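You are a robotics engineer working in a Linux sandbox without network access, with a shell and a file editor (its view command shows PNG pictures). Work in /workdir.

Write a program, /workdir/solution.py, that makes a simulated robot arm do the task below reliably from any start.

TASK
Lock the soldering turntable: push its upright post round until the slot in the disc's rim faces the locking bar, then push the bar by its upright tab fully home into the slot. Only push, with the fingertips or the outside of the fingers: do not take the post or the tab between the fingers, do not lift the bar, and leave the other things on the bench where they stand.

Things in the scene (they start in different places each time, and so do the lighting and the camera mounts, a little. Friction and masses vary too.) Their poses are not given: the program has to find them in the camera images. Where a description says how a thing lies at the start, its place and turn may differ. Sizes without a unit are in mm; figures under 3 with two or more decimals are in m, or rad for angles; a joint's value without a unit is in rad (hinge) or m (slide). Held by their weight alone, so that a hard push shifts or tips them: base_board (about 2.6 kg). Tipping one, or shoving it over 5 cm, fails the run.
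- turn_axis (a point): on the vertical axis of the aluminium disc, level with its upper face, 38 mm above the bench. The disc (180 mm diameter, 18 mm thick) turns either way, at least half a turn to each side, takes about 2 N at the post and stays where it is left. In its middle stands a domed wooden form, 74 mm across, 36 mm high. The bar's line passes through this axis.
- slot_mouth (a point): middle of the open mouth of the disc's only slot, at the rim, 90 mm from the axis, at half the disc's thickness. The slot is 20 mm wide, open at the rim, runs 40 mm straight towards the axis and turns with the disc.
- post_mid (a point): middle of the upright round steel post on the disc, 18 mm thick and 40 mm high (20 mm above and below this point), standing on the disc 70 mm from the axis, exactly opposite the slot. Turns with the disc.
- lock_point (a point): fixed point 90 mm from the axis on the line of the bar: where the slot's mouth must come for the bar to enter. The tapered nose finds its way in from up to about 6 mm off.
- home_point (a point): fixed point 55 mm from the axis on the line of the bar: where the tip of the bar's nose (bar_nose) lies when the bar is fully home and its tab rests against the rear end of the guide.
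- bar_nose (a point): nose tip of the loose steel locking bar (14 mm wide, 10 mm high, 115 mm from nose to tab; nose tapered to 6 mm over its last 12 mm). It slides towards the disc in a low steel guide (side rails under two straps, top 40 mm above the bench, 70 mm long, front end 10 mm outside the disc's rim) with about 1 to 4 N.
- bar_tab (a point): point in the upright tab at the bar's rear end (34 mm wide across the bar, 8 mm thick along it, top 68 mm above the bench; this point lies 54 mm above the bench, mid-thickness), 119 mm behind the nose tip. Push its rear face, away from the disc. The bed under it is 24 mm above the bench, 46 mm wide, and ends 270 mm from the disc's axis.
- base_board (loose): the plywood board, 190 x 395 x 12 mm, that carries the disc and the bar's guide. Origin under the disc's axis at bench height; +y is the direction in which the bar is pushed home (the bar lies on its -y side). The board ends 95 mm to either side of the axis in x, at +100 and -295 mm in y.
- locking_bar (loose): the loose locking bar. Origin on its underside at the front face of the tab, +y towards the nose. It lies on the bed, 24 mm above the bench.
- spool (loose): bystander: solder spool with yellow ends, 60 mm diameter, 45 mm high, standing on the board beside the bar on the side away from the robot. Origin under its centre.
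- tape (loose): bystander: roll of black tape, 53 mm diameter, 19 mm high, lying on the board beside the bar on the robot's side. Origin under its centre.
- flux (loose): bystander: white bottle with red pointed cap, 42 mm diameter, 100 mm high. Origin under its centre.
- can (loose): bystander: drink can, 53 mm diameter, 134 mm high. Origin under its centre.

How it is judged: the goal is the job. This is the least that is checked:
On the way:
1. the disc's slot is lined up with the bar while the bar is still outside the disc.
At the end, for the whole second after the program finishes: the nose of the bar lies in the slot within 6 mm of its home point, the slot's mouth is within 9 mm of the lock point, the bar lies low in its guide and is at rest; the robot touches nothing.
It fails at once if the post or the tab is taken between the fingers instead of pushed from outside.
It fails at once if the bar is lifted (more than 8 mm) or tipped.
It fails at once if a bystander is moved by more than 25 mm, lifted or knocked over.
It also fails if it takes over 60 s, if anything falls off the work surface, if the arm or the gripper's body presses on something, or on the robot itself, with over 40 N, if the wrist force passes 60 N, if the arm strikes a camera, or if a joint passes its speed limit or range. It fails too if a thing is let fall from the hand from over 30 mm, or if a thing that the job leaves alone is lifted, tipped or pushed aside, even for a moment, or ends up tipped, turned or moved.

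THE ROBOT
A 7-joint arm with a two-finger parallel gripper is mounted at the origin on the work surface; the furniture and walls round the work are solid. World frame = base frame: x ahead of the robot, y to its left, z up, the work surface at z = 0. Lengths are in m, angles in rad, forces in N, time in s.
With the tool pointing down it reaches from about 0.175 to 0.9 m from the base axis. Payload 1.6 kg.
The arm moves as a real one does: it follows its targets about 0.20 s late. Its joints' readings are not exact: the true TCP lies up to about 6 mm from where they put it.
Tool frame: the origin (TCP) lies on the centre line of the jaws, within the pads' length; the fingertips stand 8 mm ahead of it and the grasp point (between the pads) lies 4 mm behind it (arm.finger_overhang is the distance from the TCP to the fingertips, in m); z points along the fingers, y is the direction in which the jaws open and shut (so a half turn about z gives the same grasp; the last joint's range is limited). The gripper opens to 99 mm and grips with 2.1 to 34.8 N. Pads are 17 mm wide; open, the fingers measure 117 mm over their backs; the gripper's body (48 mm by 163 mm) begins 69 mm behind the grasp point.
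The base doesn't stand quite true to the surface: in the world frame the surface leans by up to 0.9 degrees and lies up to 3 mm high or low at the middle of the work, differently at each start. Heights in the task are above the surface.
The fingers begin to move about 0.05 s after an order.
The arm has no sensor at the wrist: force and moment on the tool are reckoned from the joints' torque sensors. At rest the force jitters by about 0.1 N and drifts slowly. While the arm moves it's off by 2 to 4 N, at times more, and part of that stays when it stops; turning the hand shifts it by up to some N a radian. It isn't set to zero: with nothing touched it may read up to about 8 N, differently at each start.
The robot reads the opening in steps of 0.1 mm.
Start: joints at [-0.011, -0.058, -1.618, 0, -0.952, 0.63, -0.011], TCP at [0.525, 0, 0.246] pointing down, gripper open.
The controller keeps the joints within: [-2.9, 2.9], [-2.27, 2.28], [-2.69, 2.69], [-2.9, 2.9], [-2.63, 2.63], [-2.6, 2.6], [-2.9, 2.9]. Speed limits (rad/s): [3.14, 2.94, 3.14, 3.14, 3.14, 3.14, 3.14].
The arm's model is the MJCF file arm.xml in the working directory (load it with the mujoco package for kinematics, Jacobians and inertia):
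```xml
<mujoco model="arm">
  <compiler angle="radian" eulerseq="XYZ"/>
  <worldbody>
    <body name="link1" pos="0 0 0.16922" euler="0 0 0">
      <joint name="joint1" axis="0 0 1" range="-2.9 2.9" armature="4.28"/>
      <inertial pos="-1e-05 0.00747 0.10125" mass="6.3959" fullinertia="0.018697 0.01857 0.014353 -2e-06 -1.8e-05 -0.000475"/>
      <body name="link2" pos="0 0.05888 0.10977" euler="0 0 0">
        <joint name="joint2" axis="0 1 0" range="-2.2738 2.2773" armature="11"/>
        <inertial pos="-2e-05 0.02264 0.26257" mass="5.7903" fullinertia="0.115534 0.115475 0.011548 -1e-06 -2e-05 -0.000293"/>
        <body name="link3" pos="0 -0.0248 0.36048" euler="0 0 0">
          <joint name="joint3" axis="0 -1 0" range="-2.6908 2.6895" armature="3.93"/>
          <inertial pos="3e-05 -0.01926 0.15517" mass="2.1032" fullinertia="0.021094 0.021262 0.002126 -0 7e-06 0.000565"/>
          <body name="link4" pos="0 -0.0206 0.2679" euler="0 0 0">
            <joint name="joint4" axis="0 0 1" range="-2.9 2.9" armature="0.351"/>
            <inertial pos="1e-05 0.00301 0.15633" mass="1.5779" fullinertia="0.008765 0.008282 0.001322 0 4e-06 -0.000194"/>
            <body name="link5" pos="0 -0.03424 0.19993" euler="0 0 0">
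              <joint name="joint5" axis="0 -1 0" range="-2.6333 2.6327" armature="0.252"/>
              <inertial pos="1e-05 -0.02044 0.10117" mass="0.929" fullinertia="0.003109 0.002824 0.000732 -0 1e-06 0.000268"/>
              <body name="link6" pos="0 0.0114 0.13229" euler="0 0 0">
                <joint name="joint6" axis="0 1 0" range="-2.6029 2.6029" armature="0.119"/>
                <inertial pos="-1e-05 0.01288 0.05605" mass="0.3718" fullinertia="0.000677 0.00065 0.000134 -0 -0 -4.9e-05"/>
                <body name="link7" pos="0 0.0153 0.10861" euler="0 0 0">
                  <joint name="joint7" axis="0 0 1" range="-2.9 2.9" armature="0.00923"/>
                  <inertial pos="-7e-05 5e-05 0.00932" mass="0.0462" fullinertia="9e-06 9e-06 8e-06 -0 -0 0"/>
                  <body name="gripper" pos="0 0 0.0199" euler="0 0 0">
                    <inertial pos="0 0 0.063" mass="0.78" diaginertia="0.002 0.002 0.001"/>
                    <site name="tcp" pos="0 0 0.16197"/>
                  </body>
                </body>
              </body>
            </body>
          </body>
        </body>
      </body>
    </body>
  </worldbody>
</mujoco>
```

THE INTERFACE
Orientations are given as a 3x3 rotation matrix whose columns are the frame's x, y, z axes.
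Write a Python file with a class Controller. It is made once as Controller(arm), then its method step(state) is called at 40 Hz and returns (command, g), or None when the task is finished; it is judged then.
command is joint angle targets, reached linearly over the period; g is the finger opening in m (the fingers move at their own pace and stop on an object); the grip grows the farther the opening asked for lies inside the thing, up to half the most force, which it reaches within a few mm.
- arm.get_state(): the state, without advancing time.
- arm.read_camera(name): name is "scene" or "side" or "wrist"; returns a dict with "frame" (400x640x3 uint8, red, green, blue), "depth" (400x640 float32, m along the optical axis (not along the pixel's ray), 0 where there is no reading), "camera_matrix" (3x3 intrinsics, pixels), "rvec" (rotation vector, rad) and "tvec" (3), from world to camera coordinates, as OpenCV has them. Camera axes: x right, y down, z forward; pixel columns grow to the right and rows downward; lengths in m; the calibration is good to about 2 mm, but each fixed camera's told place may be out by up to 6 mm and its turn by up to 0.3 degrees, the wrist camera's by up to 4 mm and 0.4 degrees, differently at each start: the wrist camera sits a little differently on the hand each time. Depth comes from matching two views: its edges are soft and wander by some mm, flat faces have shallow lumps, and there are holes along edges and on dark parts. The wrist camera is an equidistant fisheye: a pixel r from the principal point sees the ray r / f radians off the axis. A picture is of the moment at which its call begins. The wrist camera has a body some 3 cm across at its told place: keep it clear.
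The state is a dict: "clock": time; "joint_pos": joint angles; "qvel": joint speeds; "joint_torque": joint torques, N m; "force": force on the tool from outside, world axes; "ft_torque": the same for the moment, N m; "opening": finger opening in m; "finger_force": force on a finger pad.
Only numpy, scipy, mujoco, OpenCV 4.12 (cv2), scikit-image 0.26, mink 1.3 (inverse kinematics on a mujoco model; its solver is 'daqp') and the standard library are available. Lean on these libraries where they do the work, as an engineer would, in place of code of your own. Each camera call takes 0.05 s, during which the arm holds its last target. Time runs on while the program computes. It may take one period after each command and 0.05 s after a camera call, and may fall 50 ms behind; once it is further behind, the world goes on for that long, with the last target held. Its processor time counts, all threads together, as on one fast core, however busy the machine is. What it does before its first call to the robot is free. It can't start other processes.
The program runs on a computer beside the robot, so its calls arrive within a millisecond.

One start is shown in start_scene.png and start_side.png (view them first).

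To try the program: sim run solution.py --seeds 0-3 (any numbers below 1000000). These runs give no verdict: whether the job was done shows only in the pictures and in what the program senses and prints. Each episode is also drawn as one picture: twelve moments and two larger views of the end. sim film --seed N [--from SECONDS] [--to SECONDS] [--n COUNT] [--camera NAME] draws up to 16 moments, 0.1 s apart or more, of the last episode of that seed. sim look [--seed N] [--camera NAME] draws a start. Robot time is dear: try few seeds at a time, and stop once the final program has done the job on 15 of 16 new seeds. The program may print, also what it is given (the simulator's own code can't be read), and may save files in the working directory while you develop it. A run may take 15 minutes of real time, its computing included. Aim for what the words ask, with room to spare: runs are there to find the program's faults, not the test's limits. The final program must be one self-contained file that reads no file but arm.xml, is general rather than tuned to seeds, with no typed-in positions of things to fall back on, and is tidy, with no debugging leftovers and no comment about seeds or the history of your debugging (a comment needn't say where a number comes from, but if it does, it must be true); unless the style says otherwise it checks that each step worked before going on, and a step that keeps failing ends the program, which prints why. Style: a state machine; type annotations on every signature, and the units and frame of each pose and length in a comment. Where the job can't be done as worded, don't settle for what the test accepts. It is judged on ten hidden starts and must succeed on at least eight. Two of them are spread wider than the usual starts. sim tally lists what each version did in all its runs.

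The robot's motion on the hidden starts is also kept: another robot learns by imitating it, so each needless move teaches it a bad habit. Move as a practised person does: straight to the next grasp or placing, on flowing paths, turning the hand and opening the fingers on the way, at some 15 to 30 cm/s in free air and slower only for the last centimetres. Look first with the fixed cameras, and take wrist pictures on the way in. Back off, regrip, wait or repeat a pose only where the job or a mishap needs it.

View /workdir/start_scene.png

View /workdir/start_side.png

```bash
cd /workdir; ls -la; cat arm.xml; sim --help; sim run --help; nproc; python -V
```

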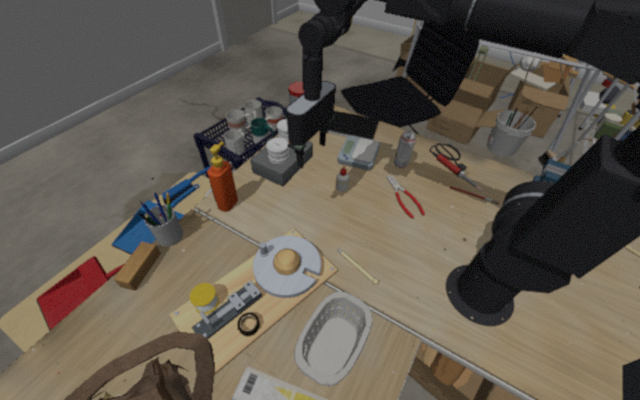

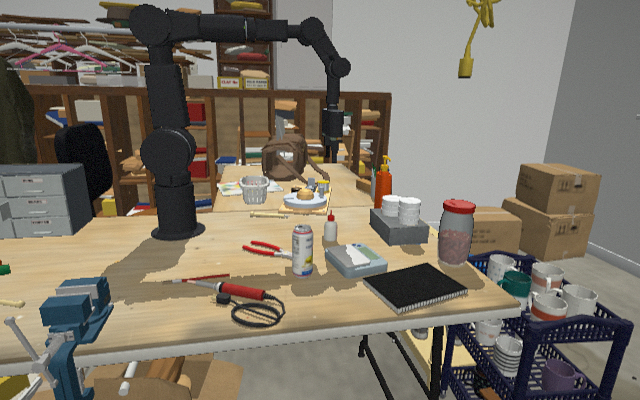

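```text
total 880
drwxr-xr-x  3 agent agent   4096 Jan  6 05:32 .
drwxr-xr-x 23 root  root    4096 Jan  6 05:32 ..
-rw-r--r--  1 agent agent   2408 Jan  1  1970 arm.xml
drwxr-xr-x  2 agent agent   4096 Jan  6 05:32 pics
-rw-r--r--  1 agent agent 423339 Jan  1  1970 start_scene.png
-rw-r--r--  1 agent agent 456920 Jan  1  1970 start_side.png
<mujoco model="arm">
  <compiler angle="radian" eulerseq="XYZ"/>
  <worldbody>
    <body name="link1" pos="0 0 0.16922" euler="0 0 0">
      <joint name="joint1" axis="0 0 1" range="-2.9 2.9" armature="4.28"/>
      <inertial pos="-1e-05 0.00747 0.10125" mass="6.3959" fullinertia="0.018697 0.01857 0.014353 -2e-06 -1.8e-05 -0.000475"/>
      <body name="link2" pos="0 0.05888 0.10977" euler="0 0 0">
        <joint name="joint2" axis="0 1 0" range="-2.2738 2.2773" armature="11"/>
        <inertial pos="-2e-05 0.02264 0.26257" mass="5.7903" fullinertia="0.115534 0.115475 0.011548 -1e-06 -2e-05 -0.000293"/>
        <body name="link3" pos="0 -0.0248 0.36048" euler="0 0 0">
          <joint name="joint3" axis="0 -1 0" range="-2.6908 2.6895" armature="3.93"/>
          <inertial pos="3e-05 -0.01926 0.15517" mass="2.1032" fullinertia="0.021094 0.021262 0.002126 -0 7e-06 0.000565"/>
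          <body name="link4" pos="0 -0.0206 0.2679" euler="0 0 0">
            <joint name="joint4" axis="0 0 1" range="-2.9 2.9" armature="0.351"/>
            <inertial pos="1e-05 0.00301 0.15633" mass="1.5779" fullinertia="0.008765 0.008282 0.001322 0 4e-06 -0.000194"/>
            <body name="link5" pos="0 -0.03424 0.19993" euler="0 0 0">
              <joint name="joint5" axis="0 -1 0" range="-2.6333 2.6327" armature="0.252"/>
              <inertial pos="1e-05 -0.02044 0.10117" mass="0.929" fullinertia="0.003109 0.002824 0.000732 -0 1e-06 0.000268"/>
              <body name="link6" pos="0 0.0114 0.13229" euler="0 0 0">
                <joint name="joint6" axis="0 1 0" range="-2.6029 2.6029" armature="0.119"/>
                <inertial pos="-1e-05 0.01288 0.05605" mass="0.3718" fullinertia="0.000677 0.00065 0.000134 -0 -0 -4.9e-05"/>
                <body name="link7" pos="0 0.0153 0.10861" euler="0 0 0">
                  <joint name="joint7" axis="0 0 1" range="-2.9 2.9" armature="0.00923"/>
                  <inertial pos="-7e-05 5e-05 0.00932" mass="0.0462" fullinertia="9e-06 9e-06 8e-06 -0 -0 0"/>
                  <body name="gripper" pos="0 0 0.0199" euler="0 0 0">
                    <inertial pos="0 0 0.063" mass="0.78" diaginertia="0.002 0.002 0.001"/>
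                    <site name="tcp" pos="0 0 0.16197"/>
                  </body>
                </body>
              </body>
            </body>
          </body>
        </body>
      </body>
    </body>
  </worldbody>
</mujoco>usage: sim [-h] {run,look,film,tally} ...

positional arguments:
  {run,look,film,tally}

options:
  -h, --help            show this help message and exit
usage: sim run [-h] [--seeds SEEDS] [--film] program

positional arguments:
  program

options:
  -h, --help     show this help message and exit
  --seeds SEEDS
  --film
4
Python 3.13.15
```

```bash
cd /workdir; sim look --help; sim film --help; for s in 1 2 3 4 5 6; do sim look --seed $s --camera scene; done; sim look --seed 1 --camera wrist; ls pics
```

```text
usage: sim look [-h] [--seed SEED] [--camera CAMERA]

options:
  -h, --help       show this help message and exit
  --seed SEED
  --camera CAMERA
usage: sim film [-h] [--seed SEED] [--from START] [--to STOP] [--n N]
                [--camera CAMERA]

options:
  -h, --help       show this help message and exit
  --seed SEED
  --from START
  --to STOP
  --n N
  --camera CAMERA
picture: /workdir/pics/look_1.png
picture: /workdir/pics/look_2.png
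picture: /workdir/pics/look_3.png
picture: /workdir/pics/look_4.png
picture: /workdir/pics/look_5.png
picture: /workdir/pics/look_6.png
picture: /workdir/pics/look_7.png
look_1.png
look_2.png
look_3.png
look_4.png
look_5.png
look_6.png
look_7.png
```

```bash
cd /workdir; cat > cap.py <<'E'
import numpy as np, pickle, time
class Controller:
    def __init__(s, arm):
        s.arm=arm
    def step(s, st):
        d={n:s.arm.read_camera(n) for n in ("scene","side","wrist")}
        d['st']=st
        import glob
        k=len(glob.glob('data/c*.pkl'))
        pickle.dump(d,open(f'data/c{k:03d}.pkl','wb'))
        print(k,st,[a for a in dir(s.arm) if a[0]!='_'])
        return None
E
mkdir -p data; python -c "
import cv2,numpy as np
im=[cv2.imread(f'pics/look_{i}.png') for i in range(1,8)]
print([i.shape for i in im])
im.append(im[0]*0)
cv2.imwrite('m.png',np.vstack([np.hstack(im[i:i+2]) for i in range(0,8,2)]))"; time sim run cap.py --seeds 0-0
```

View /workdir/m.png

```text
[(400, 640, 3), (400, 640, 3), (400, 640, 3), (400, 640, 3), (400, 640, 3), (400, 640, 3), (400, 640, 3)]
seed 0: ran (1.45 s)
  peaks (forces smoothed over 0.04 s; joint_speed as a share of its limit): {'wrist_N': 0.01, 'joint_speed': 0.0}
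  printed:
    0 {'clock': 0.0, 'joint_pos': array([-1.13003012e-02, -5.72300154e-02, -1.61848135e+00,  6.62888297e-05,
           -9.51946995e-01,  6.29795268e-01, -1.12939083e-02]), 'qvel': array([-5.48710215e-04, -2.71318114e-04, -1.21606209e-03, -7.90335654e-05,
            7.65603132e-04,  1.06295088e-03,  1.97043306e-04]), 'joint_torque': array([ -2.06256005, -21.79873842,  23.16767328,  -2.29562742,
             0.87102249,   0.80679918,   0.08881624]), 'force': array([ 2.40271979,  3.45530448, -5.71346382]), 'ft_torque': array([ 0.84882975, -0.49807137,  0.05441272]), 'finger_force': 0.0, 'opening': 0.099099} ['MotionError', 'finger_overhang', 'get_state', 'read_camera']
1 run

real	0m3.336s
user	0m0.025s
sys	0m0.000s
```

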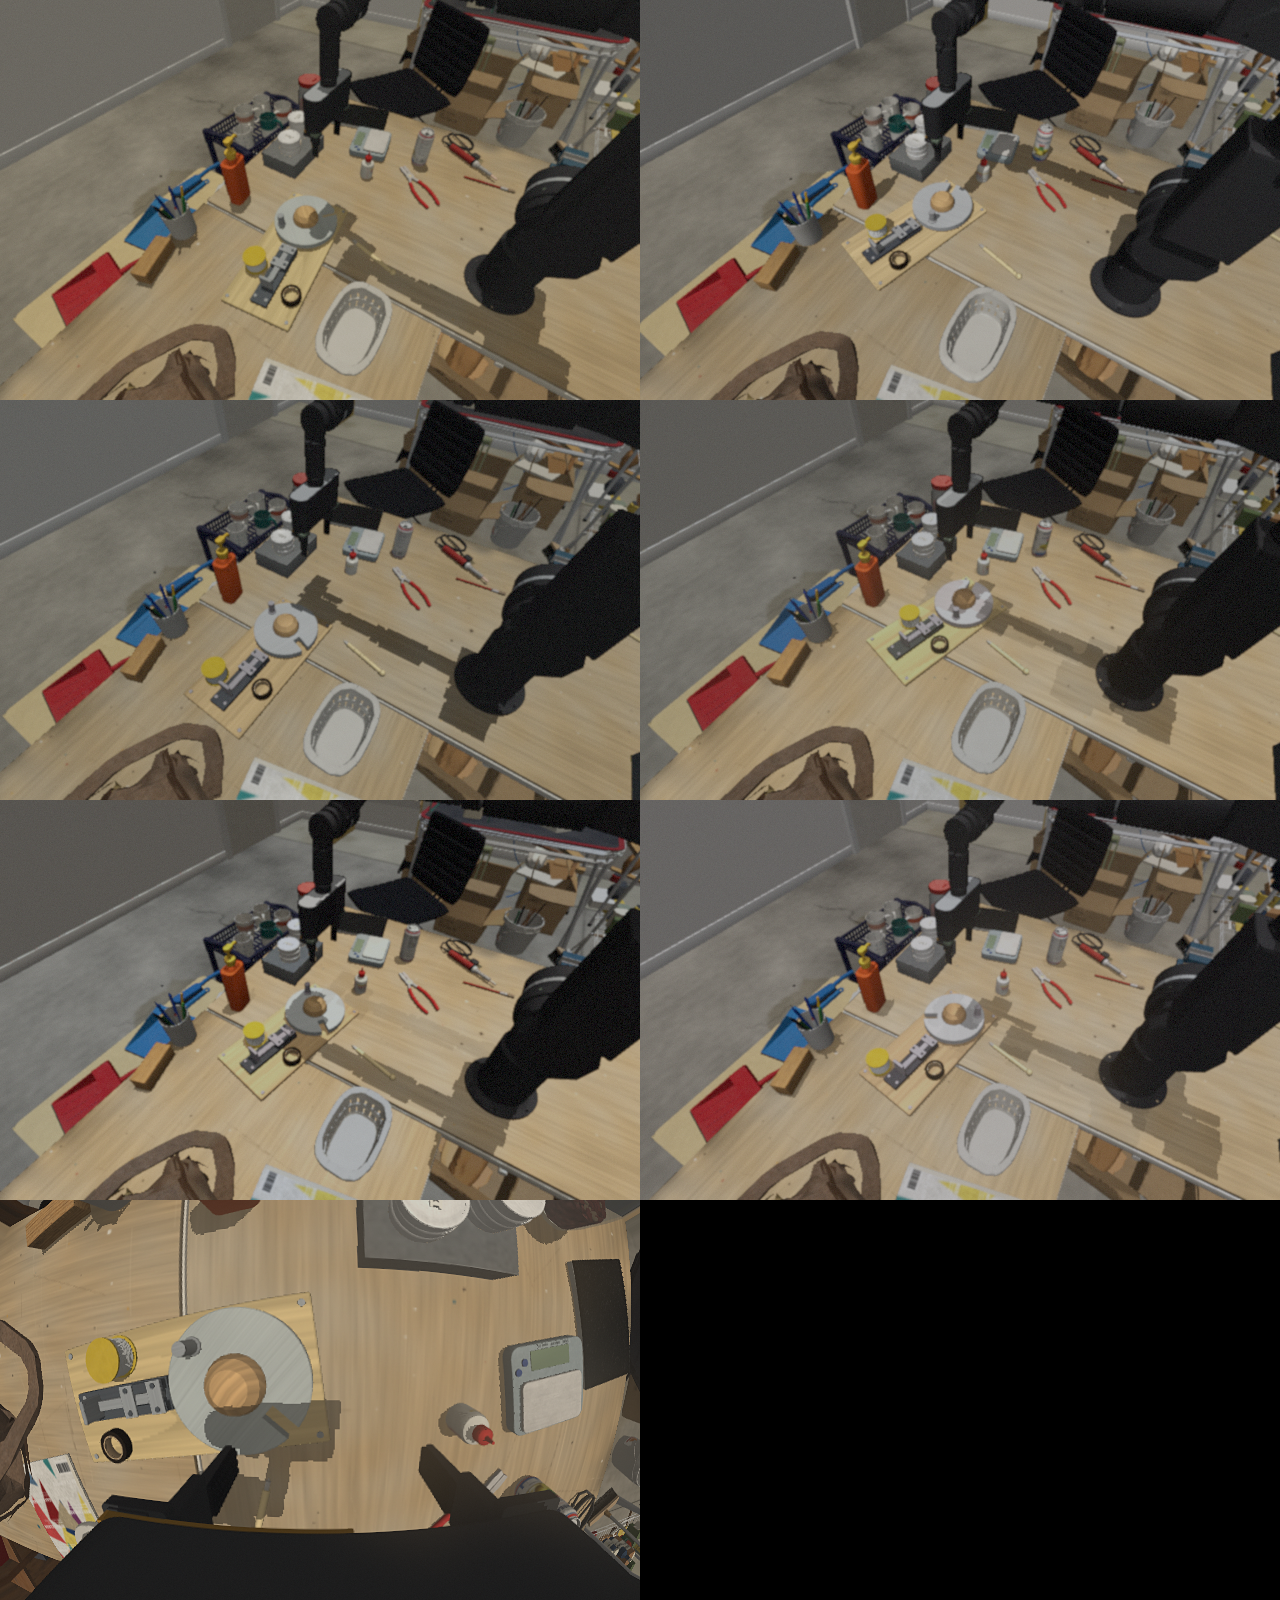

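```bash
cd /workdir; sed -i 's/print(k.*/print(k)/' cap.py; for s in 1 2 3 4 5 6 7; do sim run cap.py --seeds $s-$s | tail -2|head -1; done; cat > v.py <<'E'
import pickle,numpy as np,cv2
np.set_printoptions(precision=4,suppress=True)
rows=[]
for k in range(8):
    d=pickle.load(open(f'data/c{k:03d}.pkl','rb'))
    for n in ('scene','side','wrist'):
        c=d[n];R=cv2.Rodrigues(np.array(c['rvec']))[0]
        if k<2 or n=='wrist':print(n,list(c) if k==0 else '',c['camera_matrix'].ravel(),-R.T@c['tvec'],R.ravel())
    c=d['wrist']
    dep=cv2.applyColorMap(np.clip((c['depth']-.1)/.3*255,0,255).astype('u1'),cv2.COLORMAP_TURBO)
    rows.append(np.hstack([c['frame'][...,::-1],dep]))
cv2.imwrite('m.png',np.vstack(rows[:4]))
E
python v.py
```

View /workdir/m.png

```text
    1
    2
    3
    4
    5
    6
    7
scene ['frame', 'depth', 'camera_matrix', 'rvec', 'tvec'] [323.7665   0.     316.7162   0.     323.7665 201.3055   0.       0.
   1.    ] [0.1793 0.554  0.7684] [-0.8844 -0.4663 -0.0201 -0.3407  0.6743 -0.6551  0.319  -0.5726 -0.7552]
side ['frame', 'depth', 'camera_matrix', 'rvec', 'tvec'] [360.9952   0.     321.3965   0.     360.9952 198.1014   0.       0.
   1.    ] [ 0.2112 -1.1989  0.4405] [ 0.9728 -0.2305 -0.0246 -0.0881 -0.2694 -0.959   0.2144  0.9351 -0.2823]
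wrist ['frame', 'depth', 'camera_matrix', 'rvec', 'tvec'] [309.7069   0.     318.6356   0.     309.7069 203.3087   0.       0.
   1.    ] [0.5943 0.0081 0.3874] [-0.     -1.     -0.0005 -0.9644 -0.0001  0.2645 -0.2645  0.0005 -0.9644]
scene  [323.7665   0.     316.7162   0.     323.7665 201.3055   0.       0.
   1.    ] [0.2047 0.5794 0.767 ] [-0.853  -0.5219  0.0072 -0.3985  0.6423 -0.6547  0.3371 -0.5613 -0.7559]
side  [360.9952   0.     321.3965   0.     360.9952 198.1014   0.       0.
   1.    ] [ 0.2345 -1.1898  0.4755] [ 0.9759 -0.2172 -0.0227 -0.0917 -0.3134 -0.9452  0.1982  0.9244 -0.3258]
wrist  [309.7069   0.     318.6356   0.     309.7069 203.3087   0.       0.
   1.    ] [0.5943 0.0081 0.3874] [-0.     -1.     -0.0005 -0.9644 -0.0001  0.2645 -0.2645  0.0005 -0.9644]
wrist  [309.7069   0.     318.6356   0.     309.7069 203.3087   0.       0.
   1.    ] [0.5943 0.0081 0.3873] [-0.     -1.     -0.0005 -0.9644 -0.0001  0.2645 -0.2645  0.0005 -0.9644]
wrist  [309.7069   0.     318.6356   0.     309.7069 203.3087   0.       0.
   1.    ] [0.5943 0.0081 0.3873] [-0.     -1.     -0.0005 -0.9644 -0.0001  0.2645 -0.2645  0.0005 -0.9644]
wrist  [309.7069   0.     318.6356   0.     309.7069 203.3087   0.       0.
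   1.    ] [0.5943 0.0081 0.3873] [-0.     -1.     -0.0005 -0.9644 -0.0001  0.2645 -0.2645  0.0005 -0.9644]
wrist  [309.7069   0.     318.6356   0.     309.7069 203.3087   0.       0.
   1.    ] [0.5943 0.0081 0.3876] [-0.     -1.     -0.0005 -0.9645 -0.0001  0.2641 -0.2641  0.0005 -0.9645]
wrist  [309.7069   0.     318.6356   0.     309.7069 203.3087   0.       0.
   1.    ] [0.5943 0.0081 0.3874] [-0.     -1.     -0.0005 -0.9644 -0.0001  0.2645 -0.2645  0.0005 -0.9644]
wrist  [309.7069   0.     318.6356   0.     309.7069 203.3087   0.       0.
   1.    ] [0.5943 0.0081 0.3873] [-0.     -1.     -0.0005 -0.9644 -0.0001  0.2645 -0.2645  0.0005 -0.9644]
```

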